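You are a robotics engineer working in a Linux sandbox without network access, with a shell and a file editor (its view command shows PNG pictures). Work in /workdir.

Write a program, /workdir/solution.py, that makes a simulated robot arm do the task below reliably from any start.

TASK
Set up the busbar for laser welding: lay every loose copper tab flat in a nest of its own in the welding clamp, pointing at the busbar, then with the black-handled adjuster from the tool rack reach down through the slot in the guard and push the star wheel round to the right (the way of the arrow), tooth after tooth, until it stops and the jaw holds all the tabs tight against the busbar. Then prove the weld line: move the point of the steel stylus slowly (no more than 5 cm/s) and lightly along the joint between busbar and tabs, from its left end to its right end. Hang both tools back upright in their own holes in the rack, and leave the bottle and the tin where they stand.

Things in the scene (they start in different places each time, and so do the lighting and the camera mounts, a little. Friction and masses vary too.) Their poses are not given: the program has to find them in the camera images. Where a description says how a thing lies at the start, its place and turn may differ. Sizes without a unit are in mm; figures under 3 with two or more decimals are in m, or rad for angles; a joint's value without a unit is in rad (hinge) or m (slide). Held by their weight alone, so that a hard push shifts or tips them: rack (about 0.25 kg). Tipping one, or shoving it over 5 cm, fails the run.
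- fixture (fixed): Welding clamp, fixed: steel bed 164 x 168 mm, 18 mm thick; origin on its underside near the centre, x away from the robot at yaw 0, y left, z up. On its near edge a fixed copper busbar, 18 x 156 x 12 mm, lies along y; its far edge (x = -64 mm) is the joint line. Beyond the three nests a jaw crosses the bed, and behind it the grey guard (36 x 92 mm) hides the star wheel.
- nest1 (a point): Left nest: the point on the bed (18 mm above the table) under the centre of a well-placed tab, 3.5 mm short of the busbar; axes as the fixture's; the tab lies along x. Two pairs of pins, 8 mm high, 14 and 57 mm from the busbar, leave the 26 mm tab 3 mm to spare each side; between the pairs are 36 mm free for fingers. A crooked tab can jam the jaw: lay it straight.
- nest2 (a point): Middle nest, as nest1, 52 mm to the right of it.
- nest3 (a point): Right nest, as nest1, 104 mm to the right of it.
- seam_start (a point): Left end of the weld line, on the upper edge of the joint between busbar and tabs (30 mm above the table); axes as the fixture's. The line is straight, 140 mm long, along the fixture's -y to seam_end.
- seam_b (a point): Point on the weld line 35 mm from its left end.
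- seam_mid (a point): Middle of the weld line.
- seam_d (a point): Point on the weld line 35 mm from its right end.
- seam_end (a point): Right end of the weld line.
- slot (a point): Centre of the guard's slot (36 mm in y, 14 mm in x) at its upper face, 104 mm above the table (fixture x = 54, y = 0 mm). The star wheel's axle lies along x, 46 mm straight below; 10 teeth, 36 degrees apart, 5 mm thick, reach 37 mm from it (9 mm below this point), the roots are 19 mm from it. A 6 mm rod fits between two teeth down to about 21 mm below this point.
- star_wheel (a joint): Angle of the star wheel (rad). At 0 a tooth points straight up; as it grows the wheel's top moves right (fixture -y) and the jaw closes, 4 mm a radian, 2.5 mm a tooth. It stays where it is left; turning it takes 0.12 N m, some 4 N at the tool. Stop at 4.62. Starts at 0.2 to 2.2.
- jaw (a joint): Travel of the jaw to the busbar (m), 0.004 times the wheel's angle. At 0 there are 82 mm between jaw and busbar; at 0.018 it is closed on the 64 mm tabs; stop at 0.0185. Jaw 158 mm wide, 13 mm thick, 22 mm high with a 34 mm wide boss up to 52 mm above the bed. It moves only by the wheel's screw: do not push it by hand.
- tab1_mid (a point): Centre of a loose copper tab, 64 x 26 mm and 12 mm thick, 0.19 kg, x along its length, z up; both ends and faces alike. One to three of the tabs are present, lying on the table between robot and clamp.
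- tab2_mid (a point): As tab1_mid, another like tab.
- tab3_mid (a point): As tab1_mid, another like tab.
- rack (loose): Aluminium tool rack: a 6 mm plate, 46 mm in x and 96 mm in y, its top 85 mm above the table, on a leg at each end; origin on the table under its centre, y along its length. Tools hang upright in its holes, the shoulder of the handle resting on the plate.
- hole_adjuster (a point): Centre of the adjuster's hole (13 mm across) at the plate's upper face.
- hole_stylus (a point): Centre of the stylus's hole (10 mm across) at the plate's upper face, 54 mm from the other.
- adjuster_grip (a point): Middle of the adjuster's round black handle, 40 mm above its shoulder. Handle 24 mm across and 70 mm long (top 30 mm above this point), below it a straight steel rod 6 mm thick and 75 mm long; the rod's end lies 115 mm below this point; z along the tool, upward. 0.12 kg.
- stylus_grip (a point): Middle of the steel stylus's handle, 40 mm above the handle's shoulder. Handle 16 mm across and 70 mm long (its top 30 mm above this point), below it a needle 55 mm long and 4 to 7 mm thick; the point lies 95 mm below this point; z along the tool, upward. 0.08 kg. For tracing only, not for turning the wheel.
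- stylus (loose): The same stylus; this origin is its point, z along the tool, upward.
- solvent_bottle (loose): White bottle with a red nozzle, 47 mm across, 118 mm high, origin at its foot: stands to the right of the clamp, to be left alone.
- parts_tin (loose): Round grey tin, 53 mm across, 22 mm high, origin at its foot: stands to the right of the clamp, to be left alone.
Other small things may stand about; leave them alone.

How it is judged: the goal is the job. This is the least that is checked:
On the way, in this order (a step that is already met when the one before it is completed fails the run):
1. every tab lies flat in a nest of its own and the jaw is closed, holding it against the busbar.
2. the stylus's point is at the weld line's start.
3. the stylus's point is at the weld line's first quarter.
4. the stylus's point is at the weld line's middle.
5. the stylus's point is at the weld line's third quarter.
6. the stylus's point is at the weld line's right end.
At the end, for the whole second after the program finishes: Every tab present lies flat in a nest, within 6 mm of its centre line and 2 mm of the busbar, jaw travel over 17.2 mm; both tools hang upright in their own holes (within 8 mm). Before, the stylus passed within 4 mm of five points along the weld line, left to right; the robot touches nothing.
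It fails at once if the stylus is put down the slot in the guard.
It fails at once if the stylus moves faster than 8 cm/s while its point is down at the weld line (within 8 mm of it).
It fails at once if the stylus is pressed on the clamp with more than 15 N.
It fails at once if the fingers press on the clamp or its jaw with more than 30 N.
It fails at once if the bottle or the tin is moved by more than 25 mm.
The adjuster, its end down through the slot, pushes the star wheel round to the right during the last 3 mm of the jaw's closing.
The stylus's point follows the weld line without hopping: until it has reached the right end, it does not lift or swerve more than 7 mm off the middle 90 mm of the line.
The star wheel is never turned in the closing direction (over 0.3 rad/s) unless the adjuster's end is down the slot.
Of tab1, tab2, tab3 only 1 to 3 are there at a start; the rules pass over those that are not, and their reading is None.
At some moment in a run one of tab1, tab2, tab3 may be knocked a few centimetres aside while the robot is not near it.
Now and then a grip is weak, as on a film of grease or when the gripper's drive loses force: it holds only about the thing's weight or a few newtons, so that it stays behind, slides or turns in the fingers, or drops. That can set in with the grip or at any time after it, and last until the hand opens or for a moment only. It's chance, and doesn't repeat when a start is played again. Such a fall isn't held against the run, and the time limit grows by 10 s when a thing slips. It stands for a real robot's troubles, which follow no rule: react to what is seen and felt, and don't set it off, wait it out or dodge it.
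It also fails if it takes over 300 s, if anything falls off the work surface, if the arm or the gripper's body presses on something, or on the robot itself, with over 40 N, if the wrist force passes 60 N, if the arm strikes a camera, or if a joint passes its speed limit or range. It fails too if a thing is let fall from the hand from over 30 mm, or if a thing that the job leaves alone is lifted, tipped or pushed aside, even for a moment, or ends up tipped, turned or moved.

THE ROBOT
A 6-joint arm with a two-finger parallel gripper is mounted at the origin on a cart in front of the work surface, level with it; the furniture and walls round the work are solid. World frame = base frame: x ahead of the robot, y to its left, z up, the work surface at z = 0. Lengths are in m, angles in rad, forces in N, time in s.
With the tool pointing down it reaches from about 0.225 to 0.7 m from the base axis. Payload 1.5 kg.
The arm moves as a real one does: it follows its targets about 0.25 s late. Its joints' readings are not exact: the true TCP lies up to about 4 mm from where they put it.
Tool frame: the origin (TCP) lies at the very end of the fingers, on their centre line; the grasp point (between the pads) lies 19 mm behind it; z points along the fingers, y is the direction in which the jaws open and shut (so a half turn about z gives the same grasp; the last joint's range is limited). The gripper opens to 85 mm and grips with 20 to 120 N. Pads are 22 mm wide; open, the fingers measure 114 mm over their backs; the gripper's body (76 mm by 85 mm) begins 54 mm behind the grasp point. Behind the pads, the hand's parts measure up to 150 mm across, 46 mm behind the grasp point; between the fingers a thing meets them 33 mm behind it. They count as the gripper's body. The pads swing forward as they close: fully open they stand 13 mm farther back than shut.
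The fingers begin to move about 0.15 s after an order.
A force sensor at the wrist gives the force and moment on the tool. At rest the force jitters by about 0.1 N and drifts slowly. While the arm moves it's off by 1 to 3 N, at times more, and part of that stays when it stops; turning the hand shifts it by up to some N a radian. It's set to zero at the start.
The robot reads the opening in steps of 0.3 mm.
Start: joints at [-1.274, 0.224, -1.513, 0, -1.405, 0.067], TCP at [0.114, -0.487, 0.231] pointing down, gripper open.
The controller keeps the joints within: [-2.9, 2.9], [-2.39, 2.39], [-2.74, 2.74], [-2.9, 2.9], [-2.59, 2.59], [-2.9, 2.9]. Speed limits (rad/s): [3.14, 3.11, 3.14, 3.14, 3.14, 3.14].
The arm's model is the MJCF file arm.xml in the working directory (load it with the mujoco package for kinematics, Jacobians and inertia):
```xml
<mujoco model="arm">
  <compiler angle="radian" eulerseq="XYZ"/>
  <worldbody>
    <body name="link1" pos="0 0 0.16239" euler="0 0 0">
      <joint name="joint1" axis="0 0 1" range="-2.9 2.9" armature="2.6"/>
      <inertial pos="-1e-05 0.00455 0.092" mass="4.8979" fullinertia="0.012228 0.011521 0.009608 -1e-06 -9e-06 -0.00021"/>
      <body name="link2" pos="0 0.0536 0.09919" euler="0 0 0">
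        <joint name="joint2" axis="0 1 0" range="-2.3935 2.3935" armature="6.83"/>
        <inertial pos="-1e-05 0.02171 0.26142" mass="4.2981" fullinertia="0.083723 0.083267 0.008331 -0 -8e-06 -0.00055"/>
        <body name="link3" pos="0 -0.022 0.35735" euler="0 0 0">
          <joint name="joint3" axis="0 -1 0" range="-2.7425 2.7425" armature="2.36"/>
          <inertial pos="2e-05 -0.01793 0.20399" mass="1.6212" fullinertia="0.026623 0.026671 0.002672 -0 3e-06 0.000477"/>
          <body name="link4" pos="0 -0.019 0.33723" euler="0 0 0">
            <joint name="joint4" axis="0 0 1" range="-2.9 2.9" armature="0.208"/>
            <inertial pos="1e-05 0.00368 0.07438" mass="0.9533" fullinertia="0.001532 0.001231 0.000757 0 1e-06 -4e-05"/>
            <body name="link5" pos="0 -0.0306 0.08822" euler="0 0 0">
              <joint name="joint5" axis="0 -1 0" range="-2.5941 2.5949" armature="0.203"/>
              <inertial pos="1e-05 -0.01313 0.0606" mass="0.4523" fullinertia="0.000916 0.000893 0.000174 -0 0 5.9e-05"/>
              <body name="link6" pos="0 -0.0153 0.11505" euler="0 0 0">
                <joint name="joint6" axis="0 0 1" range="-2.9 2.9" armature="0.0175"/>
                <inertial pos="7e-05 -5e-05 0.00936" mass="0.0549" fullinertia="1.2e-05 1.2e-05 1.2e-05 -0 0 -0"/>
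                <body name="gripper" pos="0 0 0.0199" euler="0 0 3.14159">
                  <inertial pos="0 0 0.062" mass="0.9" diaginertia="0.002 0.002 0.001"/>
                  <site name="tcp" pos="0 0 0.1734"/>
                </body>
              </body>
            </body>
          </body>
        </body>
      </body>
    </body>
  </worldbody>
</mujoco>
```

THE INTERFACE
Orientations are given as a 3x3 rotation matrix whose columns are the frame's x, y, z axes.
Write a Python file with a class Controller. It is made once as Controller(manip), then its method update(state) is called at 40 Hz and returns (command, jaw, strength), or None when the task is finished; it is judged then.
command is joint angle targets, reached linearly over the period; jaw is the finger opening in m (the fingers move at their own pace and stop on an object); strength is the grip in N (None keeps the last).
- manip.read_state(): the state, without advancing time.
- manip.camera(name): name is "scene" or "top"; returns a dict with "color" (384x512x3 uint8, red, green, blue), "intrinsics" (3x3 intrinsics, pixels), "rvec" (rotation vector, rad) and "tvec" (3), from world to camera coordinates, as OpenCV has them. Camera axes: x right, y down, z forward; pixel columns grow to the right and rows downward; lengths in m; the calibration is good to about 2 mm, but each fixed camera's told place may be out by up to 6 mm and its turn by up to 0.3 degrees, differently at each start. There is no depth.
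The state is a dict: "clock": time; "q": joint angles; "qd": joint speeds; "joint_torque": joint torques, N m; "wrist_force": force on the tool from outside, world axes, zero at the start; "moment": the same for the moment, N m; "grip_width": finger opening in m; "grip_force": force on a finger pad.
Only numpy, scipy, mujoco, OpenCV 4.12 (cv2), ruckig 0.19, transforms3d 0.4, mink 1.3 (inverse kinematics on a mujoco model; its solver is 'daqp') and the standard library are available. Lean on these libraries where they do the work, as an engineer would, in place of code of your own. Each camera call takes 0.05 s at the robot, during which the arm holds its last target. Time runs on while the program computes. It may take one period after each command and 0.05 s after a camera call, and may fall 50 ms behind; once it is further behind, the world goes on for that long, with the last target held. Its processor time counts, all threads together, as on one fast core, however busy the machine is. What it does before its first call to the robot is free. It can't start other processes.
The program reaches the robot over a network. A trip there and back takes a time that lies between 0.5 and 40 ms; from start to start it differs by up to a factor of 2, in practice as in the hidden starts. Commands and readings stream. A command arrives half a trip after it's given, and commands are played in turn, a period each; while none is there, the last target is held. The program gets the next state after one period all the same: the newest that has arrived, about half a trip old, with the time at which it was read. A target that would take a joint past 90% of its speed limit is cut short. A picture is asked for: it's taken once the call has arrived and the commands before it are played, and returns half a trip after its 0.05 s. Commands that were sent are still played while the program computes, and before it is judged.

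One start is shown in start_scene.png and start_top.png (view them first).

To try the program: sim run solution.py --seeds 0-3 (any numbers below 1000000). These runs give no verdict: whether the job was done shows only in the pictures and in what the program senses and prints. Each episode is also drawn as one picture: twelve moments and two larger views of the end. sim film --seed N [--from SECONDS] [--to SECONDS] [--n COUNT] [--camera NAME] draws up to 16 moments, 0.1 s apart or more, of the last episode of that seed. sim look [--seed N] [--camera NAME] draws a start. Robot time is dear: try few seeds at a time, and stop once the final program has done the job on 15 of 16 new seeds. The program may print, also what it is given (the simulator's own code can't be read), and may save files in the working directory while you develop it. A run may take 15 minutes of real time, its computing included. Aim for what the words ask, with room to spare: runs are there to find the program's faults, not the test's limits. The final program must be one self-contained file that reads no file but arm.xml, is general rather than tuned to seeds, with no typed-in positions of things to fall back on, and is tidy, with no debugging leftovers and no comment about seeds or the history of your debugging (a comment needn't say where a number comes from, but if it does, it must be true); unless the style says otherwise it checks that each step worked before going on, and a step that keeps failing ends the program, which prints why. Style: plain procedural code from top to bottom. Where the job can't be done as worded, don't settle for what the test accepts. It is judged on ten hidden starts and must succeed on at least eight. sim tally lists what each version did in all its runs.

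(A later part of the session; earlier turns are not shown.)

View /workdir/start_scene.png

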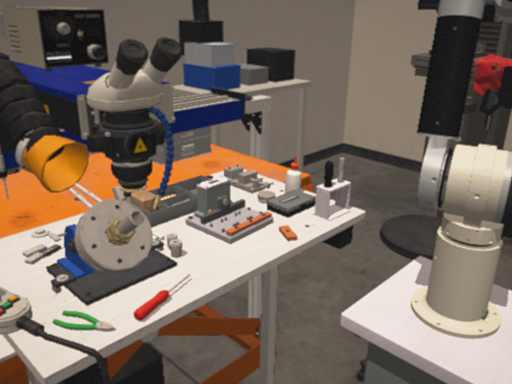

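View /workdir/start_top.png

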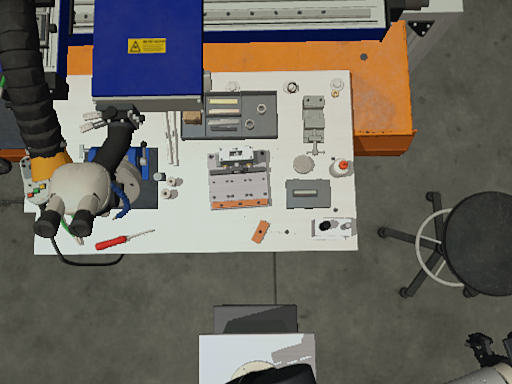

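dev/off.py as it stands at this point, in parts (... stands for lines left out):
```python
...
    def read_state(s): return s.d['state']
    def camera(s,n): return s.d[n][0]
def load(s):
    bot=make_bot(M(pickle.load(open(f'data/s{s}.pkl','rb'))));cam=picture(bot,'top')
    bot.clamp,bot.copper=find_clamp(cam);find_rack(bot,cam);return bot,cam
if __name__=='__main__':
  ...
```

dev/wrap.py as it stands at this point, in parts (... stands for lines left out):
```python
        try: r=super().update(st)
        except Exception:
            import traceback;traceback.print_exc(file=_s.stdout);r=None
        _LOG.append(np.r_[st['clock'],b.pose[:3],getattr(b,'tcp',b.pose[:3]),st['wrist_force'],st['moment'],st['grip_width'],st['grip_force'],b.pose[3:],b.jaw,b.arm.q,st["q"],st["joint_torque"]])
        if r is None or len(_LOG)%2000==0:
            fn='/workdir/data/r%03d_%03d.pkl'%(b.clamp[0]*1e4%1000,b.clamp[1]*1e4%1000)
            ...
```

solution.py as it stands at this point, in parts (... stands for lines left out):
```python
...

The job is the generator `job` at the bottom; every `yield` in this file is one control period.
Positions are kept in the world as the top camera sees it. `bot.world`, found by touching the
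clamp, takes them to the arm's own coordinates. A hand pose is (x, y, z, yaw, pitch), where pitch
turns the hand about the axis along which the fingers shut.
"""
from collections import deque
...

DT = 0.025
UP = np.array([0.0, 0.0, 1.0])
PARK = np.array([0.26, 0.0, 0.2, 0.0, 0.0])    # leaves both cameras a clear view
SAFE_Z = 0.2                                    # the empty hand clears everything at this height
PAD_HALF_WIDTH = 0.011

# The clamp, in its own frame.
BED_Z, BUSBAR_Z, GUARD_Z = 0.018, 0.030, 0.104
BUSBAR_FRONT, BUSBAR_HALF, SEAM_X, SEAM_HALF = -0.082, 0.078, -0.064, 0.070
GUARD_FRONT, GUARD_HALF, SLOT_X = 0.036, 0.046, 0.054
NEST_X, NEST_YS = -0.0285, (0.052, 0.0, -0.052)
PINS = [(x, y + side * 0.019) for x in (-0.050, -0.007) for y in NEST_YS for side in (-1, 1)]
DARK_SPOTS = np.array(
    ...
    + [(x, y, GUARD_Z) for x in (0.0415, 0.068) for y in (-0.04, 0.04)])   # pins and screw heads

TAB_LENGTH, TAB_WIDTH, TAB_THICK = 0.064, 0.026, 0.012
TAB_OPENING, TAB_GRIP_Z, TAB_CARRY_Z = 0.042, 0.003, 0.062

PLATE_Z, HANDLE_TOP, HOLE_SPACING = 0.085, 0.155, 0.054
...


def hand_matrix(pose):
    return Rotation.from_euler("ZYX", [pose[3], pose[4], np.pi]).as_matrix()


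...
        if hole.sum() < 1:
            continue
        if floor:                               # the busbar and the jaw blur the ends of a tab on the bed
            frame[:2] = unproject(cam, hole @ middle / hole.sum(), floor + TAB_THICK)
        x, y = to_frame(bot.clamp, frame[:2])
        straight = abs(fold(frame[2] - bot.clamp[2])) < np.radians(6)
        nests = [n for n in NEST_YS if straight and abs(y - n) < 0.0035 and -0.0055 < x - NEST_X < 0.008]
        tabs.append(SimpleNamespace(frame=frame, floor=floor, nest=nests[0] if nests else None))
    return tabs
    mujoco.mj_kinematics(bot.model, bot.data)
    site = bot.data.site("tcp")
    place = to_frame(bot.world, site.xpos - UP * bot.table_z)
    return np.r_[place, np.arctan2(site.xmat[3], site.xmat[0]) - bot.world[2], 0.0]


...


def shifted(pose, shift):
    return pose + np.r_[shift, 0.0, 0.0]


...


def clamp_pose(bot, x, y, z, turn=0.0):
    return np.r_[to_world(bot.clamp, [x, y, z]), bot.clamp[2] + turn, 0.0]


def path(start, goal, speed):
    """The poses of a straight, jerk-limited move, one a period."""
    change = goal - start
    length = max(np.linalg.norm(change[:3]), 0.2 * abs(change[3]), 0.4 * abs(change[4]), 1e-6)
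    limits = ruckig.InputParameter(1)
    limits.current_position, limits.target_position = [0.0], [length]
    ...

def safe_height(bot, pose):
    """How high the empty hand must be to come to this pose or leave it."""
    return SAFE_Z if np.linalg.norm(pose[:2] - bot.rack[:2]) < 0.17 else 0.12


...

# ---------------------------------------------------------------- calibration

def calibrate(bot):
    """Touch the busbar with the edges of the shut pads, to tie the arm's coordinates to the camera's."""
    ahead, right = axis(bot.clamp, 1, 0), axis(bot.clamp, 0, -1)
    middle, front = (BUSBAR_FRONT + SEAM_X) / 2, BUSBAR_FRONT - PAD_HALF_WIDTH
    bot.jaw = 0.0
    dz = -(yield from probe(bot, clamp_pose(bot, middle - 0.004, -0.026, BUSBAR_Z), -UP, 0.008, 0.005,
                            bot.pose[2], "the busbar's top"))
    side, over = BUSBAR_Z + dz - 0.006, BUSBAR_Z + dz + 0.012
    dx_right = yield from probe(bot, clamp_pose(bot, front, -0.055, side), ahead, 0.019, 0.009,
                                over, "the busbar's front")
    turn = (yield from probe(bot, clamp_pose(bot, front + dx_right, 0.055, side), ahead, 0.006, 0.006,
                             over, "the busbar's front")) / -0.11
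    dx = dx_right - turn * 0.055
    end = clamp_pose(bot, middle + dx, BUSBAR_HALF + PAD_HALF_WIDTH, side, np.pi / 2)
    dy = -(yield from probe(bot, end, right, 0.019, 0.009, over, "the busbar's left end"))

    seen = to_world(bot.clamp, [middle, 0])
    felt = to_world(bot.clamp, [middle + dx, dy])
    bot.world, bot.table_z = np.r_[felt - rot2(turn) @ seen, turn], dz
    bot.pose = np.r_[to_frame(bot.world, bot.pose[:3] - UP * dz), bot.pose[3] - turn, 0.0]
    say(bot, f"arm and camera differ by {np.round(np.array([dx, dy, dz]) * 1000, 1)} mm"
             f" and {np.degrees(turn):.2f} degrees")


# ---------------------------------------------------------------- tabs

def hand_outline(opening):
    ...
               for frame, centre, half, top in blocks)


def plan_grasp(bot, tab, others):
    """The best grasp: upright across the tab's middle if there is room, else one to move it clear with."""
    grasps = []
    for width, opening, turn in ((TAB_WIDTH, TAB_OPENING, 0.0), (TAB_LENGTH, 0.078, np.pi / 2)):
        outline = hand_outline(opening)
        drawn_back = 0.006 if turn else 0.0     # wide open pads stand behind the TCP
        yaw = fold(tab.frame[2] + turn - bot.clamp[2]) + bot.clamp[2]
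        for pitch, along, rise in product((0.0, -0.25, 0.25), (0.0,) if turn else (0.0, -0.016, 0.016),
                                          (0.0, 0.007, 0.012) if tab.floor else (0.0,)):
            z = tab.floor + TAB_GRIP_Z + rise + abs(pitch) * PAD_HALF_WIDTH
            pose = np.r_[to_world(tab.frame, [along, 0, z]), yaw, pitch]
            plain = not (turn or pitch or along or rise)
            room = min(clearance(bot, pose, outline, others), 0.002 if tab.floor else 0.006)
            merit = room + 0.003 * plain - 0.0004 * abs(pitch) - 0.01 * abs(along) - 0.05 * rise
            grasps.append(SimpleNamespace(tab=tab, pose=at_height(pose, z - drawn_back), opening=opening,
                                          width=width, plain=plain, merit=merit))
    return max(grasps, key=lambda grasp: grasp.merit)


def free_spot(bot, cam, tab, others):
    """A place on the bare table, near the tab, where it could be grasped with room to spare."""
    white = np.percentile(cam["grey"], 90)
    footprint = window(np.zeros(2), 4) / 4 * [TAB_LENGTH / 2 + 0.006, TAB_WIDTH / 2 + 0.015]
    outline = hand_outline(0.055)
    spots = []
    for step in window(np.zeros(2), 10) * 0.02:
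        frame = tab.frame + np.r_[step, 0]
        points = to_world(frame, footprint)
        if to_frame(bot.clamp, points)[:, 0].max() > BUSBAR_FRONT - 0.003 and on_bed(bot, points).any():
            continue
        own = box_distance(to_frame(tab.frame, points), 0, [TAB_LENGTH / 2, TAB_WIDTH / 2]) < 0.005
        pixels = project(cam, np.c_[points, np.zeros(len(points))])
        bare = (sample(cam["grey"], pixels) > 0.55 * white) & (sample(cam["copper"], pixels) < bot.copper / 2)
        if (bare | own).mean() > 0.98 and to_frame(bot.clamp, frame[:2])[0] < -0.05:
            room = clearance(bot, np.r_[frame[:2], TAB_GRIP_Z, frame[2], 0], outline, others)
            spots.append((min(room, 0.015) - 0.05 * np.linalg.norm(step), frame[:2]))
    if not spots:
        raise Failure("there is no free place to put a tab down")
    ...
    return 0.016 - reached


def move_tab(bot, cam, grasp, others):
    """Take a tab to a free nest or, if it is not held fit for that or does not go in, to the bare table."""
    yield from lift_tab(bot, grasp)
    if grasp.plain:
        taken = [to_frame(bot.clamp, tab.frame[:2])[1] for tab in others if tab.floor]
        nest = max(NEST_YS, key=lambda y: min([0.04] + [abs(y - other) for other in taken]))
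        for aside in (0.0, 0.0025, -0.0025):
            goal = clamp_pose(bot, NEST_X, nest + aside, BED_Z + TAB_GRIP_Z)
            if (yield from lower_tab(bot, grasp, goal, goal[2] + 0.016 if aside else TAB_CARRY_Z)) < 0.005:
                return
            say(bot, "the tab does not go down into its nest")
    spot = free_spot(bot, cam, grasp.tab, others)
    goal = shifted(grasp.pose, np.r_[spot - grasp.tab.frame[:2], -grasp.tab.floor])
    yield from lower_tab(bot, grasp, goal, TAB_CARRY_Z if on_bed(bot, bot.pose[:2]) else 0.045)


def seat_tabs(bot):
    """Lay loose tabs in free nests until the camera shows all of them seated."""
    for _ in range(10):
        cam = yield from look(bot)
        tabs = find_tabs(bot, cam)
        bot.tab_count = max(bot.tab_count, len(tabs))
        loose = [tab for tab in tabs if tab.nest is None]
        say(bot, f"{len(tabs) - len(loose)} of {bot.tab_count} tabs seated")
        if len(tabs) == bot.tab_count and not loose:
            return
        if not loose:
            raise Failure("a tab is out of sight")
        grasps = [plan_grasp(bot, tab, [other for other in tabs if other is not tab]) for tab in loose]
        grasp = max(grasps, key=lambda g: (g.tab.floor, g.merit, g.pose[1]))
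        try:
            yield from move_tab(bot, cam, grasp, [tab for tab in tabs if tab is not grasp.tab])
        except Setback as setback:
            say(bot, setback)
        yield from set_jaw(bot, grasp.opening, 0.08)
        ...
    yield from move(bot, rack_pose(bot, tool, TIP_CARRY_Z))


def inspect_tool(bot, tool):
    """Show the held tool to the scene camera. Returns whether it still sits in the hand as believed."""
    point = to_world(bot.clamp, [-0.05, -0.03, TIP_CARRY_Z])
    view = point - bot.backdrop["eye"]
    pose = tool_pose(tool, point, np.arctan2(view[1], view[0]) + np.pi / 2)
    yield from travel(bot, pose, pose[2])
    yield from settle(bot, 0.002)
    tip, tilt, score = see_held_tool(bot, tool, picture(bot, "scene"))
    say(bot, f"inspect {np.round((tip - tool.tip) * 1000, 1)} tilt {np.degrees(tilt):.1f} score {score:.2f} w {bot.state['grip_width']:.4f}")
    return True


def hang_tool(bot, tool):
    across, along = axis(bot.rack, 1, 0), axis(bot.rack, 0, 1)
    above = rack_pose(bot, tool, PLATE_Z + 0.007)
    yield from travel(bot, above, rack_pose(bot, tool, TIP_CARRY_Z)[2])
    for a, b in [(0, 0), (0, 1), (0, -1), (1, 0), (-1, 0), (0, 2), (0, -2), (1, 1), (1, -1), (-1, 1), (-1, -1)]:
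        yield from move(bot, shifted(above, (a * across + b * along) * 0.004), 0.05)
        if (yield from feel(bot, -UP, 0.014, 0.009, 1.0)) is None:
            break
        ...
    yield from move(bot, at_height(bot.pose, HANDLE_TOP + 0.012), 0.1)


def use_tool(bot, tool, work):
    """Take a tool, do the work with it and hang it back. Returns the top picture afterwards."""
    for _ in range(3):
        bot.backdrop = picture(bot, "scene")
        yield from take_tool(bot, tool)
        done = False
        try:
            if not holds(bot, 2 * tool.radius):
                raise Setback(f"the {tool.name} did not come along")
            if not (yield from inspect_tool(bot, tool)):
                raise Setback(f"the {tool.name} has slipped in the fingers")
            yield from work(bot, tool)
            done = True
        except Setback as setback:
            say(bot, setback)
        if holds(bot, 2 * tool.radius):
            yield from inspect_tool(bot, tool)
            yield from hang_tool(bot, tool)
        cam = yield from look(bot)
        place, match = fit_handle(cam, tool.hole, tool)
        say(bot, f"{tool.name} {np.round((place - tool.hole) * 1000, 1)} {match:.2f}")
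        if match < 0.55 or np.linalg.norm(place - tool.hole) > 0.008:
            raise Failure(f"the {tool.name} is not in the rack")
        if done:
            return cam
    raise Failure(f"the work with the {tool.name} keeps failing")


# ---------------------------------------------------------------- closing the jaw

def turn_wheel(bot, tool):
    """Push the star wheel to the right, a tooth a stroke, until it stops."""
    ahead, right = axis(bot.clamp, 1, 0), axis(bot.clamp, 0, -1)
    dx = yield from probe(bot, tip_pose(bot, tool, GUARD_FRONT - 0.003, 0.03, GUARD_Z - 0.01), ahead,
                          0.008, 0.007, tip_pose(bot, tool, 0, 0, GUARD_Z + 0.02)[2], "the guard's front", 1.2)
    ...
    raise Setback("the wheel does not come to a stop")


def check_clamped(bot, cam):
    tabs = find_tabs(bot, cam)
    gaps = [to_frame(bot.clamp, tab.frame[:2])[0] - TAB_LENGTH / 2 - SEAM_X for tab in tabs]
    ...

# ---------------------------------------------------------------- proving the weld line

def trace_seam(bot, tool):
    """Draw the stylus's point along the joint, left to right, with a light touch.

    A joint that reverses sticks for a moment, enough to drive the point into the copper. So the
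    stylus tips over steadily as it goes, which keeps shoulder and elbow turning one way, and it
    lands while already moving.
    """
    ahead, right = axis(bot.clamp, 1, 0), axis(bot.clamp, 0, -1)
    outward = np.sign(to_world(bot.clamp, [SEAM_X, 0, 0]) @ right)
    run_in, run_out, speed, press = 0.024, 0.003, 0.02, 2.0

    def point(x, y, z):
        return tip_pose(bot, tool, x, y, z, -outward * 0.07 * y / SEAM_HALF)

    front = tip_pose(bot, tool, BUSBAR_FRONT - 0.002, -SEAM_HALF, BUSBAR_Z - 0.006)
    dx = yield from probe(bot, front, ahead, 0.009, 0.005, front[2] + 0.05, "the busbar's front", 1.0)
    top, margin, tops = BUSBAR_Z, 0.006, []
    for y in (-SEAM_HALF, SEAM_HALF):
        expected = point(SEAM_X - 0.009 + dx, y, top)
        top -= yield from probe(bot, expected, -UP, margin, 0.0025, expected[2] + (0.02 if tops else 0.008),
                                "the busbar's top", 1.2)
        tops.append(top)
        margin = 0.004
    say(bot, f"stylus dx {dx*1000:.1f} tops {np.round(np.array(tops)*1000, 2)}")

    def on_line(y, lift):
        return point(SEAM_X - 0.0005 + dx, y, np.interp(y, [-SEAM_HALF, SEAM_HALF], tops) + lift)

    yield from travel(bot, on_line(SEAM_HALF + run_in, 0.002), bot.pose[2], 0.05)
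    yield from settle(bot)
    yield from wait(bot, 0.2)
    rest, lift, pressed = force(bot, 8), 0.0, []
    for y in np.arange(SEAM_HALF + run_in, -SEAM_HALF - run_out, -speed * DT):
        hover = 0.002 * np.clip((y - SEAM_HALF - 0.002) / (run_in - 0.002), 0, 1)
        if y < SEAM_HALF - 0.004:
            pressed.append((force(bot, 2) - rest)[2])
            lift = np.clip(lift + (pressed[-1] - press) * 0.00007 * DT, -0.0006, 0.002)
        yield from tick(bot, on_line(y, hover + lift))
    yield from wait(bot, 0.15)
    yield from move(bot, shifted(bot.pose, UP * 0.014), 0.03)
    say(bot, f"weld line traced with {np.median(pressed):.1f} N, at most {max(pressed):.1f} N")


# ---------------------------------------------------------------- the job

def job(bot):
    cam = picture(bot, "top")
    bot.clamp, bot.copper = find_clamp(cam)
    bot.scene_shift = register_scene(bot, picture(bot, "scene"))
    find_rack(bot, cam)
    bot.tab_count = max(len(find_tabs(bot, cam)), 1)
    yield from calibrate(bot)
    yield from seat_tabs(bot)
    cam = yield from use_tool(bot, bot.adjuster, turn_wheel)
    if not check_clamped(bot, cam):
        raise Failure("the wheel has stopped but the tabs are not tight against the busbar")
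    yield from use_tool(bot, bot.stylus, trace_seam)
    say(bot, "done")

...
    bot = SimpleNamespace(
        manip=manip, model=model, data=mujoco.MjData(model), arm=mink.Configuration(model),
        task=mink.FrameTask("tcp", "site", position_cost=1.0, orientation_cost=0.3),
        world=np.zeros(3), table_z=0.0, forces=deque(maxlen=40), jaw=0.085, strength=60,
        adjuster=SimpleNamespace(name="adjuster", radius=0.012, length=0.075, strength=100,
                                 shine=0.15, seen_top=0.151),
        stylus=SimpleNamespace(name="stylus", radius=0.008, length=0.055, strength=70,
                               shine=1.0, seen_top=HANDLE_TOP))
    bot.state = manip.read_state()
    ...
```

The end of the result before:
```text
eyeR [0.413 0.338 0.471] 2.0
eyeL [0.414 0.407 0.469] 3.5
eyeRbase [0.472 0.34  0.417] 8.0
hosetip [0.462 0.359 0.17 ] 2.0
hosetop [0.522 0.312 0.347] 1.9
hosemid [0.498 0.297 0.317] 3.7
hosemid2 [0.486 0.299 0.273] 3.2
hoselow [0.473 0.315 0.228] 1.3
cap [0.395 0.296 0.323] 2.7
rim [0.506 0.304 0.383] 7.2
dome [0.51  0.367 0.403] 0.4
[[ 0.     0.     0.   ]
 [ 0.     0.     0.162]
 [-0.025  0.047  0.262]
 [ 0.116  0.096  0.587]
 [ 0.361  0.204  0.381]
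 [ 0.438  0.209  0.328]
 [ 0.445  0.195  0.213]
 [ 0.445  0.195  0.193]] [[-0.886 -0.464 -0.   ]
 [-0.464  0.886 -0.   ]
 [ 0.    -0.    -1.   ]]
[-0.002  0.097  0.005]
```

```bash
cd /workdir; python - <<'E'
import sys;sys.path.insert(0,'dev')
from off import *
for s in range(16):
    bot=make_bot(M(pickle.load(open(f'data/s{s}.pkl','rb'))));c=picture(bot,'top');im=c['color'].astype(int)
    v,u=np.nonzero((im[...,2]-im[...,0]>35));xy=unproject(c,np.c_[u,v].astype(float),.29);k=(xy[:,0]<.52)&(xy[:,0]>.42)&(xy[:,1]>.25)&(xy[:,1]<.33)
    print(s,xy[k].mean(0).round(3),xy[k][:,1].min().round(3),end=' | ')
E
cp solution.py dev/v2.py; python - <<'E'
s=open('solution.py').read()
def rep(a,b,n=1):
    global s
    assert s.count(a)>=1,a
    s=s.replace(a,b)
def repfn(name,new):
    global s
    i=s.index('def '+name+'(');j=s.index('\n\n\n',i);s=s[:i]+new.strip('\n')+s[j:]
rep('''A hand pose is (x, y, z, yaw, pitch), where pitch
turns the hand about the axis along which the fingers shut.''','''A hand pose is (x, y, z, yaw, pitch, roll);
pitch turns the hand about the axis along which the fingers shut.''')
rep("PARK = np.array([0.26, 0.0, 0.2, 0.0, 0.0])    # leaves both cameras a clear view","PARK = np.array([0.26, 0.03, 0.17, 0, 0, 0])    # leaves both cameras a clear view")
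rep("SAFE_Z = 0.2                                    # the empty hand clears everything at this height","LOW_Z, HIGH_Z = 0.062, 0.175                    # the hand clears busbar and jaw; rack and tools too")
rep("PAD_HALF_WIDTH = 0.011\n","""PAD_HALF_WIDTH = 0.011
# Kept free of the wrist: the bench's fixed laser head and its eyepieces (centre, half size).
LASER_HEAD = [((0.55, 0.385, 0.25), (0.1, 0.1, 0.25)), ((0.42, 0.385, 0.46), (0.035, 0.075, 0.045))]
""")
rep("NEST_X, NEST_YS = -0.0285, (0.052, 0.0, -0.052)","NEST_X, NEST_YS = -0.0285, (0.0, -0.052, 0.052)")
rep("TAB_OPENING, TAB_GRIP_Z, TAB_CARRY_Z = 0.042, 0.003, 0.062","TAB_OPENING, TAB_GRIP_Z = 0.042, 0.003")
rep("[pose[3], pose[4], np.pi]","[pose[3], pose[4], np.pi + pose[5]]")
rep("""            frame[:2] = unproject(cam, hole @ middle / hole.sum(), floor + TAB_THICK)
""","""            centre = unproject(cam, hole @ middle / hole.sum(), floor + TAB_THICK)
            frame[:2] = to_world(frame, [to_frame(frame, centre)[0], 0])
""")
rep("abs(y - n) < 0.0035","abs(y - n) < 0.004")
rep("- bot.world[2], 0.0]","- bot.world[2], 0.0, 0.0]")
rep("return pose + np.r_[shift, 0.0, 0.0]","return pose + np.r_[shift, 0, 0, 0]")
rep("bot.clamp[2] + turn, 0.0]","bot.clamp[2] + turn, 0, 0]")
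rep("0.4 * abs(change[4])","0.4 * np.abs(change[4:]).max()")
rep("bot.pose[3] - turn, 0.0]","bot.pose[3] - turn, 0, 0]")
repfn('tick','''
def reach(bot, arm, pose, iterations):
    """Bring a configuration of the arm to a hand pose."""
    place = to_world(bot.world, pose[:3]) + UP * bot.table_z
    matrix = hand_matrix(pose + [0, 0, 0, bot.world[2], 0, 0])
    bot.task.set_target(mink.SE3.from_rotation_and_translation(mink.SO3.from_matrix(matrix), place))
    for _ in range(iterations):
        velocity = mink.solve_ik(arm, [bot.task], 1.0, "daqp", damping=1e-9)
        arm.integrate_inplace(velocity / max(1.0, np.abs(velocity).max() / 0.5), 1.0)


def tick(bot, pose):
    """Command a hand pose for one period. While a tool is watched, a failing grip or a bump interrupts."""
    bot.pose = np.array(pose, float)
    reach(bot, bot.arm, bot.pose, 2)
    yield bot.arm.q.copy(), bot.jaw, bot.strength
    bot.tcp = measured_pose(bot)[:3]
    bot.forces.append(np.array(bot.state["wrist_force"]))
    tool = bot.watched
    if tool:
        weak = not holds(bot, 2 * tool.radius) or bot.state["grip_force"] < 0.3 * tool.strength
        if weak or np.linalg.norm(force(bot, 2) - bot.unloaded) > tool.bump:
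            bot.watched = None
            raise Setback(f"the grip on the {tool.name} is failing" if weak else f"the {tool.name} hit something")
''')
rep("return SAFE_Z if np.linalg.norm(pose[:2] - bot.rack[:2]) < 0.17 else 0.12","return HIGH_Z if np.linalg.norm(pose[:2] - bot.rack[:2]) < 0.17 else LOW_Z")
repfn('calibrate','''
def calibrate(bot):
    """Touch the clamp with the ends and edges of the shut pads, to tie the arm's coordinates to the camera's."""
    ahead, left = axis(bot.clamp, 1, 0), axis(bot.clamp, 0, 1)
    front, first, second = BUSBAR_FRONT - PAD_HALF_WIDTH, 0.03, -0.06
    bot.jaw = 0.0
    dz = -(yield from probe(bot, clamp_pose(bot, BUSBAR_FRONT + 0.005, 0.026, BUSBAR_Z), -UP, 0.008, 0.005,
                            bot.pose[2], "the busbar's top"))
    side, over = BUSBAR_Z + dz - 0.006, BUSBAR_Z + dz + 0.012
    dx = yield from probe(bot, clamp_pose(bot, front, first, side), ahead, 0.019, 0.009,
                          over, "the busbar's front")
    more = yield from probe(bot, clamp_pose(bot, front + dx, second, side), ahead, 0.006, 0.006,
                            over, "the busbar's front")
    turn = more / (first - second)
    dx += turn * first
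    flank = clamp_pose(bot, SLOT_X + dx, -GUARD_HALF - PAD_HALF_WIDTH, GUARD_Z + dz - 0.006, np.pi / 2)
    dy = yield from probe(bot, flank, left, 0.019, 0.009, GUARD_Z + dz + 0.012, "the guard's side")
    yield from move(bot, at_height(bot.pose, HIGH_Z))

    felt = to_world(bot.clamp, [dx, dy - turn * SLOT_X])
    bot.world, bot.table_z = np.r_[felt - rot2(turn) @ bot.clamp[:2], turn], dz
    bot.pose = np.r_[to_frame(bot.world, bot.pose[:3] - UP * dz), bot.pose[3] - turn, 0, 0]
    say(bot, f"arm and camera differ by {np.round(np.array([dx, dy, dz]) * 1000, 1)} mm"
             f" and {np.degrees(turn):.2f} degrees")
''')
rep('''def plan_grasp(''','''def wrist_room(bot, pose):
    """The least distance from the wrist's motor, which sticks out to the left, to the laser head."""
    if pose[1] < 0.05:
        return np.inf
    angles = np.arange(0, 2 * np.pi, np.pi / 6)
    motor = np.array([(0.033 * np.cos(a), y, 0.033 * np.sin(a)) for a in angles for y in (0, 0.05, 0.098)])
    arm, room = mink.Configuration(bot.model, bot.arm.q), np.inf
    for z in (LOW_Z, pose[2]):
        reach(bot, arm, at_height(pose, z), 7)
        if arm.q[4] > -0.3:                     # too near the straight wrist, where joint 4 swings about
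            return -1.0
        link = arm.data.body("link5")
        points = link.xpos + motor @ link.xmat.reshape(3, 3).T
        room = min([room] + [box_distance(points, *box).min() for box in LASER_HEAD])
    return room


def plan_grasp(''')
repfn('plan_grasp','''
def plan_grasp(bot, tab, others):
    """The best grasp: upright across the tab's middle if there is room, else one to move it clear with."""
    enough, grasps = 0.002 if tab.floor else 0.006, []
    for width, opening, turn in ((TAB_WIDTH, TAB_OPENING, 0.0), (TAB_LENGTH, 0.078, np.pi / 2)):
        outline = hand_outline(opening)
        drawn_back = 0.006 if turn else 0.0     # wide open pads stand behind the TCP
        yaw = fold(tab.frame[2] + turn - bot.clamp[2]) + bot.clamp[2]
        for pitch, along, rise in product((0.0, -0.2, 0.2, -0.4, 0.4), (0.0,) if turn else (0.0, -0.016, 0.016),
                                          (0.0, 0.007, 0.012) if tab.floor else (0.0,)):
            z = tab.floor + TAB_GRIP_Z + rise + abs(pitch) * PAD_HALF_WIDTH / 2
            pose = np.r_[to_world(tab.frame, [along, 0, z]), yaw, pitch, 0]
            plain = not (turn or pitch or along or rise)
            room = min(clearance(bot, at_height(pose, z + 0.002), outline, others), wrist_room(bot, pose), enough)
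            merit = room - enough + 0.003 * plain - 0.002 * abs(pitch) - 0.03 * abs(along) - 0.05 * rise
            grasps.append(SimpleNamespace(tab=tab, pose=at_height(pose, z - drawn_back), opening=opening,
                                          width=width, plain=plain, merit=merit))
            if plain and room == enough:
                return grasps[-1]
    return max(grasps, key=lambda grasp: grasp.merit)
''')
rep('''        if to_frame(bot.clamp, points)[:, 0].max() > BUSBAR_FRONT - 0.003 and on_bed(bot, points).any():
            continue
''','''        if on_bed(bot, points).any() or to_frame(bot.clamp, frame[:2])[0] > -0.05:
            continue
''')
rep('''        if (bare | own).mean() > 0.98 and to_frame(bot.clamp, frame[:2])[0] < -0.05:
            room = clearance(bot, np.r_[frame[:2], TAB_GRIP_Z, frame[2], 0], outline, others)
''','''        if (bare | own).mean() > 0.98:
            pose = np.r_[frame[:2], TAB_GRIP_Z, fold(frame[2]), 0, 0]
            room = min(clearance(bot, pose, outline, others), wrist_room(bot, pose))
''')
rep("window(np.zeros(2), 10) * 0.02","window(np.zeros(2), 8) * 0.025")
repfn('move_tab','''
def move_tab(bot, cam, grasp, others):
    """Take a tab to a free nest or, if it is not held fit for that or does not go in, to the bare table."""
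    yield from lift_tab(bot, grasp)
    if grasp.plain:
        taken = [to_frame(bot.clamp, tab.frame[:2])[1] for tab in others if tab.floor]
        nest = max(NEST_YS, key=lambda y: min([0.04] + [abs(y - other) for other in taken]))
        if not grasp.tab.floor:                 # turn the tab only when clear of the rack and the laser head
            yield from travel(bot, np.r_[to_world(bot.clamp, [-0.09, 0, LOW_Z]), bot.pose[3:]], LOW_Z)
        for aside in (0.0, 0.0025, -0.0025):
            goal = clamp_pose(bot, NEST_X, nest + aside, BED_Z + TAB_GRIP_Z)
            if (yield from lower_tab(bot, grasp, goal, goal[2] + 0.016 if aside else LOW_Z)) < 0.005:
                bot.filled.add(nest)
                return
            say(bot, "the tab does not go down into its nest")
    spot = free_spot(bot, cam, grasp.tab, others)
    goal = shifted(grasp.pose, np.r_[spot - grasp.tab.frame[:2], -grasp.tab.floor])
    yield from lower_tab(bot, grasp, goal, LOW_Z)
''')
rep('''    """Lay loose tabs in free nests until the camera shows all of them seated."""''','''    """Lay loose tabs in free nests until all of them were felt to go down and are seen to lie there."""''')
rep('''        loose = [tab for tab in tabs if tab.nest is None]
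''','''        bot.filled &= {tab.nest for tab in tabs}
        loose = [tab for tab in tabs if tab.nest not in bot.filled]
''')
rep("key=lambda g: (g.tab.floor, g.merit, g.pose[1]))\n","""key=lambda g: (g.tab.floor, g.merit, g.pose[1]))
        if grasp.merit < -0.012:
            raise Failure("there is no room for the hand at a loose tab")
""")
repfn('tool_pose','''
def tool_pose(tool, point, yaw, pitch=0.0, roll=0.0):
    """The hand pose that puts the held tool's tip at a point, the tool upright or leaning."""
    pose = np.r_[point, yaw, tool.tilt + pitch, roll]
    return shifted(pose, -hand_matrix(pose) @ tool.tip)
''')
repfn('tip_pose','''
def tip_pose(bot, tool, x, y, z, pitch=0.0, roll=0.0):
    return tool_pose(tool, to_world(bot.clamp, [x, y, z]), bot.clamp[2], pitch, roll)
''')
repfn('take_tool','''
def grip_tool(bot, tool):
    tool.tip, tool.tilt = np.array([0.0, 0.0, TOOL_GRIP_Z - PLATE_Z + tool.length]), 0.0
    pose = rack_pose(bot, tool, PLATE_Z - tool.length)
    bot.jaw, bot.strength = TOOL_OPENING, tool.strength
    yield from travel(bot, at_height(pose, HIGH_Z), HIGH_Z)
    yield from wait(bot, 0.15)
    yield from move(bot, pose, 0.08)
    yield from settle(bot)
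    bot.unloaded = force(bot, 3)
    yield from set_jaw(bot, 2 * tool.radius - 0.01)


def draw_tool(bot, tool):
    """Take a tool out of its hole. Returns whether it came; if not, it is left hanging there."""
    yield from grip_tool(bot, tool)
    yield from move(bot, shifted(bot.pose, UP * 0.004), 0.05)
    yield from wait(bot, 0.3)
    bot.watched = tool
    try:
        yield from move(bot, rack_pose(bot, tool, PLATE_Z - 0.002), 0.05)
    except Setback as setback:
        say(bot, setback)
        yield from release_tool(bot, tool)
        return False
    return True
''')
repfn('inspect_tool','''
def inspect_tool(bot, tool):
    """Show the held tool to the scene camera. Returns whether it still sits in the hand as believed."""
    point = to_world(bot.clamp, [-0.05, -0.03, TIP_CARRY_Z])
    view = point - bot.backdrop["eye"]
    pose = tool_pose(tool, point, np.arctan2(view[1], view[0]) + np.pi / 2)
    yield from move(bot, at_height(bot.pose, max(pose[2], bot.pose[2])))
    if np.linalg.norm(bot.pose[:2] - tool.hole) < 0.02:     # a tool that has slid down must miss the other one
        yield from move(bot, shifted(bot.pose, axis(bot.rack, 0.04, 0)))
    yield from move(bot, pose)
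    yield from settle(bot, 0.002)
    tip, tilt, score = see_held_tool(bot, tool, picture(bot, "scene"))
    if score < 0.6 or (np.abs(tip - tool.tip).max() < 0.0055 and abs(tilt - tool.tilt) < np.radians(6)):
        return True
    say(bot, f"the {tool.name}'s tip has moved {np.round((tip - tool.tip) * 1000)} mm in the hand")
    tool.tip, tool.tilt = tip, tilt
    return False
''')
repfn('hang_tool','''
def release_tool(bot, tool):
    """With the tool's tip in its hole, lower it until the shoulder rests on the plate, and let go."""
    if holds(bot, 2 * tool.radius):
        seat = rack_pose(bot, tool, PLATE_Z - tool.length)[2]
        if (yield from feel(bot, -UP, max(bot.pose[2] - seat - 0.007, 0), 0.025, 3.0)) is None:
            yield from feel(bot, -UP, 0.012, 0.008)
    yield from set_jaw(bot, TOOL_OPENING)
    yield from move(bot, at_height(bot.pose, max(HIGH_Z, bot.pose[2])), 0.1)


def hang_tool(bot, tool):
    """Feel for the tool's hole, starting where the tool came out, and hang it there."""
    across, along = axis(bot.rack, 1, 0), axis(bot.rack, 0, 1)
    above = rack_pose(bot, tool, PLATE_Z + 0.008)
    yield from travel(bot, above, rack_pose(bot, tool, TIP_CARRY_Z)[2])
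    for a, b in [(0, 0), (0, 1), (0, -1), (1, 0), (-1, 0), (0, 2), (0, -2), (1, 1), (1, -1), (-1, 1), (-1, -1)]:
        yield from move(bot, shifted(above, (a * across + b * along) * 0.004), 0.05)
        if (yield from feel(bot, -UP, 0.016, 0.01, 1.0)) is None:
            yield from release_tool(bot, tool)
            return
        say(bot, f"the {tool.name}'s tip is on the plate, beside its hole")
        yield from move(bot, at_height(bot.pose, above[2]), 0.05)
    raise Failure(f"the {tool.name}'s hole was not found")
''')
repfn('use_tool','''
def use_tool(bot, tool, work):
    """Take a tool, do the work with it and hang it back. Returns the top picture afterwards.

    After a setback the tool goes back to the rack too, which stands it upright for a fresh grip.
    """
    for _ in range(3):
        bot.backdrop, done = picture(bot, "scene"), False
        if (yield from draw_tool(bot, tool)):
            try:
                if (yield from inspect_tool(bot, tool)):
                    yield from work(bot, tool)
                    done = True
            except Setback as setback:
                say(bot, setback)
                bot.watched = None
                yield from move(bot, shifted(bot.pose, UP * 0.02), 0.04)
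            bot.watched = None
            if holds(bot, 2 * tool.radius):
                yield from inspect_tool(bot, tool)
            if not holds(bot, 2 * tool.radius):
                say(bot, f"the {tool.name} has dropped")
                yield from move(bot, at_height(bot.pose, max(HIGH_Z, bot.pose[2])))
            else:
                yield from hang_tool(bot, tool)
        cam = yield from look(bot)
        place, match = fit_handle(cam, tool.hole, tool)
        if match < 0.5 or np.linalg.norm(place - tool.hole) > 0.008:
            raise Failure(f"the {tool.name} is not hanging in the rack")
        if done:
            return cam
    raise Failure(f"the work with the {tool.name} keeps failing")
''')
repfn('turn_wheel','''
def push_wheel(bot, tool, sense, strokes):
    """Push the star wheel a tooth a stroke, to the right for sense 1. Returns whether it has stopped."""
    ahead, forward = axis(bot.clamp, 1, 0), axis(bot.clamp, 0, -sense)
    dx = yield from probe(bot, tip_pose(bot, tool, GUARD_FRONT - 0.003, -0.03, GUARD_Z - 0.012), ahead, 0.009,
                          0.007, tip_pose(bot, tool, 0, 0, GUARD_Z + 0.02)[2], "the guard's front", 1.2)
    dz = -(yield from probe(bot, tip_pose(bot, tool, SLOT_X + dx, -0.03, GUARD_Z), -UP, 0.008, 0.007,
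                            tip_pose(bot, tool, 0, 0, GUARD_Z + 0.01)[2], "the guard's top"))

    def in_slot(y, depth):
        return tip_pose(bot, tool, SLOT_X + dx, sense * y, GUARD_Z + dz - depth)

    entry, end, clear, deep = 0.0115, -0.0125, 0.004, 0.018
    yield from settle(bot, 0.002)
    yield from move(bot, in_slot(entry, -0.004), 0.1)
    if (yield from feel(bot, -UP, 0.004 + clear, 0.01)) is not None:
        raise Setback("the adjuster does not go into the slot")
    for stroke in range(strokes):
        for y in (entry, 0.0):                  # where a tooth stands under the entry, the middle is a gap
            yield from move(bot, in_slot(y, clear), 0.08)
            if (yield from feel(bot, -UP, deep - clear, 0.02 if stroke else 0.009, 3.0)) is None:
                break
            yield from move(bot, in_slot(y, clear), 0.05)
        else:
            raise Setback("the adjuster finds no gap between the teeth")
        stopped = (yield from feel(bot, forward, y - end, 0.022, 11.0)) is not None
        if bot.peak < 2.0 and stroke:
            raise Setback("the adjuster met no tooth")
        yield from move(bot, shifted(bot.pose, -forward * 0.003), 0.05)
        yield from move(bot, at_height(bot.pose, in_slot(0, clear)[2]), 0.06)
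        if stopped:
            say(bot, f"the wheel has stopped, in stroke {stroke + 1}")
            break
    yield from move(bot, shifted(bot.pose, UP * 0.012), 0.06)
    return stopped


def close_jaw(bot, tool):
    if not (yield from push_wheel(bot, tool, 1, 9)):
        raise Setback("the wheel does not come to a stop")


def open_jaw(bot, tool):
    yield from push_wheel(bot, tool, -1, 4)
''')
repfn('check_clamped','''
def clamp_tabs(bot):
    """Seat the tabs and close the jaw, until the camera shows every tab up against the busbar."""
    for _ in range(2):
        yield from seat_tabs(bot)
        cam = yield from use_tool(bot, bot.adjuster, close_jaw)
        tabs = find_tabs(bot, cam)
        gaps = [to_frame(bot.clamp, tab.frame[:2])[0] - TAB_LENGTH / 2 - SEAM_X
                for tab in tabs if tab.nest in bot.filled]
        say(bot, f"gaps between seated tabs and busbar: {np.round(np.array(gaps) * 1000, 1)} mm")
        if len(gaps) < bot.tab_count:
            yield from use_tool(bot, bot.adjuster, open_jaw)
        elif max(gaps) < 0.002:
            return
    raise Failure("the jaw does not hold the tabs against the busbar")
''')
repfn('trace_seam','''
def trace_seam(bot, tool):
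    """Draw the stylus's point along the joint, left to right, with a light touch.

    A joint that reverses sticks for a moment, enough to drive the point into the copper. So the
    stylus pitches over steadily as it goes, which keeps shoulder and elbow turning one way, and it
    lands while already moving. It also leans to the right, to keep the wrist off the laser head.
    """
    ahead, right = axis(bot.clamp, 1, 0), axis(bot.clamp, 0, -1)
    outward = np.sign(to_world(bot.clamp, [SEAM_X, 0, 0]) @ right)
    run_in, run_out, speed, press, lean = 0.03, 0.004, 0.02, 2.0, 0.2

    def point(x, y, z):
        return tip_pose(bot, tool, x, y, z, -outward * 0.07 * y / SEAM_HALF, lean)

    front = tip_pose(bot, tool, BUSBAR_FRONT - 0.002, SEAM_HALF - 0.004, BUSBAR_Z - 0.006, 0.0, lean)
    yield from move(bot, shifted(front, UP * 0.07 - ahead * 0.011))
    dx = yield from probe(bot, front, ahead, 0.011, 0.006, bot.pose[2], "the busbar's front", 1.0)
    tool.tip[0] -= dx
    tool.hole = tool.hole - dx * axis(bot.rack, 0, 1)[:2]
    yield from move(bot, point(BUSBAR_FRONT - 0.007, SEAM_HALF - 0.004, BUSBAR_Z + 0.006), 0.05)
    if (yield from feel(bot, ahead, 0.015, 0.02)) is not None:
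        raise Setback("the stylus reaches lower than it should")
    reached = yield from feel(bot, -UP, 0.011, 0.003, 1.2)
    if reached is None:
        raise Setback("the busbar's top was not felt where it should be")
    top = BUSBAR_Z + 0.006 - reached

    def on_line(y, lift):
        return point(SEAM_X - 0.0005, y, top + lift)

    yield from move(bot, shifted(bot.pose, UP * 0.005), 0.03)
    yield from wait(bot, 0.3)
    yield from move(bot, shifted(bot.pose, -right * 0.02), 0.04)
    yield from move(bot, on_line(SEAM_HALF + run_in, 0.002), 0.04)
    yield from settle(bot)
    yield from wait(bot, 0.2)
    rest, lift, pressed = force(bot, 8), 0.0, []
    for y in np.arange(SEAM_HALF + run_in, -SEAM_HALF - run_out, -speed * DT):
        hover = 0.002 * np.clip((y - SEAM_HALF - 0.004) / (run_in - 0.004), 0, 1)
        if y < SEAM_HALF - 0.002:
            bot.watched = None                  # on the line the busbar carries the point: see it through
            pressed.append((force(bot, 2) - rest)[2])
            lift = np.clip(lift + (pressed[-1] - press) * 0.00008 * DT, -0.0008, 0.002)
        yield from tick(bot, on_line(y, hover + lift))
    yield from wait(bot, 0.15)
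    yield from move(bot, shifted(bot.pose, UP * 0.014), 0.03)
    yield from move(bot, shifted(bot.pose, UP * 0.01), 0.05)
    say(bot, f"weld line traced with {np.median(pressed):.1f} N, at most {max(pressed):.1f} N")
    if np.median(pressed) < 0.3:
        raise Setback("the stylus's point did not touch the weld line")
''')
repfn('job','''
def job(bot):
    cam = picture(bot, "top")
    bot.clamp, bot.copper = find_clamp(cam)
    bot.scene_shift = register_scene(bot, picture(bot, "scene"))
    find_rack(bot, cam)
    bot.tab_count = max(len(find_tabs(bot, cam)), 1)
    yield from calibrate(bot)
    yield from clamp_tabs(bot)
    yield from use_tool(bot, bot.stylus, trace_seam)
    say(bot, "done")
''')
rep("jaw=0.085, strength=60,\n","jaw=0.085, strength=60,\n        watched=None, filled=set(),\n")
rep("length=0.075, strength=100,","length=0.075, strength=100, bump=35,")
rep("length=0.055, strength=70,","length=0.055, strength=70, bump=8,")
open('solution.py','w').write(s)
w=open('dev/wrap.py').read()
w=w.replace("b.pose[3:],b.jaw","b.pose[3:5],b.jaw")
w+='''
_sh=see_held_tool
def see_held_tool(bot,tool,cam):
    r=_sh(bot,tool,cam);say(bot,f"   inspect {np.round((r[0]-tool.tip)*1e3,1)} tilt {np.degrees(r[1]):.0f} score {r[2]:.2f}");return r
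_fh=fit_handle
def fit_handle(cam,start,tool):
    r=_fh(cam,start,tool)
    if len(_LOG)>10: print('            handle',np.round((r[0]-start)*1e3,1),round(r[1],2))
    return r
'''
open('dev/wrap.py','w').write(w)
E
OMP_NUM_THREADS=1 OPENBLAS_NUM_THREADS=1 python dev/off.py
```

```text
0 [0.487 0.304] 0.288 | 1 [0.48 0.31] 0.292 | 2 [0.487 0.306] 0.291 | 3 [0.486 0.301] 0.283 | 4 [0.483 0.306] 0.288 | 5 [0.484 0.303] 0.287 | 6 [0.484 0.304] 0.286 | 7 [0.485 0.305] 0.288 | 8 [0.483 0.303] 0.287 | 9 [0.486 0.304] 0.289 | 10 [0.484 0.306] 0.291 | 11 [0.479 0.305] 0.287 | 12 [0.484 0.307] 0.291 | 13 [0.485 0.307] 0.29 | 14 [0.48  0.311] 0.295 | 15 [0.481 0.307] 0.291 | 0 [ 0.5855  0.0921 -0.1141] 0.33 [ 0.432 -0.205  0.141] 54.7 [3.3 1.5] 0.29 0.96
     [ 0.434  -0.0497  0.036 ] True 0.003 
     [ 0.4285  0.0606 -0.2259] True 0.003 
     [0.4171 0.1726 1.0917] True 0.003 
1 [0.5792 0.0807 0.108 ] 0.35 [ 0.426 -0.168 -0.044] 55.0 [-0.5 -0.3] 0.27 2.02
     [ 0.4243  0.0303 -0.1419] True 0.003 
     [ 0.4203 -0.0335 -0.1342] True 0.003 
     [ 0.411   0.1898 -1.4914] True 0.003 
2 [ 0.556   0.0293 -0.0973] 0.36 [ 0.436 -0.191 -0.268] 54.7 [0.5 3.6] 0.23 0.62
     [0.445  0.1961 0.3973] True 0.003 
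3 [0.4877 0.0267 0.019 ] 0.32 [ 0.426 -0.23  -0.2  ] 54.0 [-3.1 -0.6] 0.24 0.79
     [0.446  0.1639 0.5222] True 0.003 
4 [ 0.5809  0.0525 -0.1023] 0.3 [ 0.425 -0.202 -0.195] 54.1 [-2.3 -1.4] 0.22 1.10
     [0.4427 0.2197 0.203 ] True 0.003 
     [ 0.4241 -0.1008  0.3248] False 0.0 (array([ 0.424, -0.101, -0.003, -1.246,  0.   ,  0.   ]), array([ 0.449, -0.076]))
     [ 0.418   0.0391 -0.45  ] True 0.003 
5 [ 0.5848  0.0539 -0.0539] 0.32 [ 0.42  -0.203 -0.271] 54.1 [-3.1 -1.2] 0.24 0.66
     [0.4274 0.0543 0.0122] True 0.003 
     [ 0.4166  0.1422 -1.1259] True 0.003 
     [ 0.4237 -0.0334  0.2478] True 0.003 
6 [ 0.5554  0.0244 -0.0272] 0.23 [ 0.44  -0.186 -0.092] 54.4 [-2.1 -1.6] 0.26 0.65
     [0.5235 0.1678 0.1877] False -0.0004 (array([ 0.524,  0.168,  0.004,  0.188, -0.2  ,  0.   ]), array([0.449, 0.168]))
7 [ 0.5809  0.0849 -0.0653] 0.38 [ 0.429 -0.184  0.202] 55.2 [1.6 1.8] 0.27 0.67
     [ 0.4265 -0.0266  0.141 ] True 0.003 
     [0.4207 0.2383 0.2425] True 0.003 
     [0.4307 0.0677 0.799 ] True 0.003 
8 [0.5602 0.076  0.0696] 0.33 [ 0.438 -0.206 -0.069] 54.9 [-2.  -2.5] 0.26 0.67
     [ 0.4192 -0.0982 -0.1197] False 0.0 (array([ 0.419, -0.098, -0.003,  1.451,  0.   ,  0.   ]), array([ 0.419, -0.073]))
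     [ 0.4181  0.0697 -1.0123] True 0.003 
     [0.4242 0.1699 1.1235] True 0.003 
9 [0.5937 0.0276 0.063 ] 0.33 [ 0.435 -0.141  0.263] 54.4 [3.3 0.8] 0.22 0.60
     [ 0.4333  0.1183 -0.1925] True 0.003 
10 [ 0.5513  0.029  -0.0891] 0.28 [ 0.436 -0.219  0.209] 54.3 [ 1.1 -0.8] 0.24 0.68
     [0.4124 0.1178 1.4637] True 0.003 
11 [ 0.5655  0.0362 -0.1128] 0.34 [ 0.415 -0.183 -0.219] 54.4 [-2.4 -0.1] 0.28 0.81
     [0.424  0.0624 0.0126] True 0.003 
     [ 0.4141 -0.0326 -0.1769] True 0.003 
     [0.4636 0.195  0.5549] True 0.003 
12 [ 0.5812  0.1025 -0.0829] 0.34 [ 0.426 -0.206 -0.227] 54.7 [ 1.8 -1.5] 0.33 0.88
     [0.4365 0.229  0.3891] True 0.003 
     [ 0.4256  0.0479 -0.1268] True 0.003 
     [ 0.4152 -0.0702 -1.5965] True 0.003 
13 [ 0.5903  0.0463 -0.0599] 0.29 [ 0.425 -0.18  -0.296] 55.0 [ 3.  -0.5] 0.26 0.80
     [0.4416 0.0497 1.3984] True 0.003 
     [ 0.4489  0.1371 -0.2988] True 0.003 
     [ 0.4367 -0.0408  0.2931] True 0.003 
14 [0.5553 0.0709 0.0919] 0.33 [ 0.422 -0.11   0.139] 54.5 [-0.4 -0.4] 0.26 0.71
     [ 0.4211  0.0183 -1.6098] True 0.003 
15 [ 0.5832  0.0591 -0.1034] 0.24 [ 0.419 -0.185 -0.082] 54.9 [3.  0.8] 0.30 0.78
     [ 0.4221  0.106  -0.1691] True 0.003 
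     [ 0.4349 -0.0347 -1.5948] True 0.003
```

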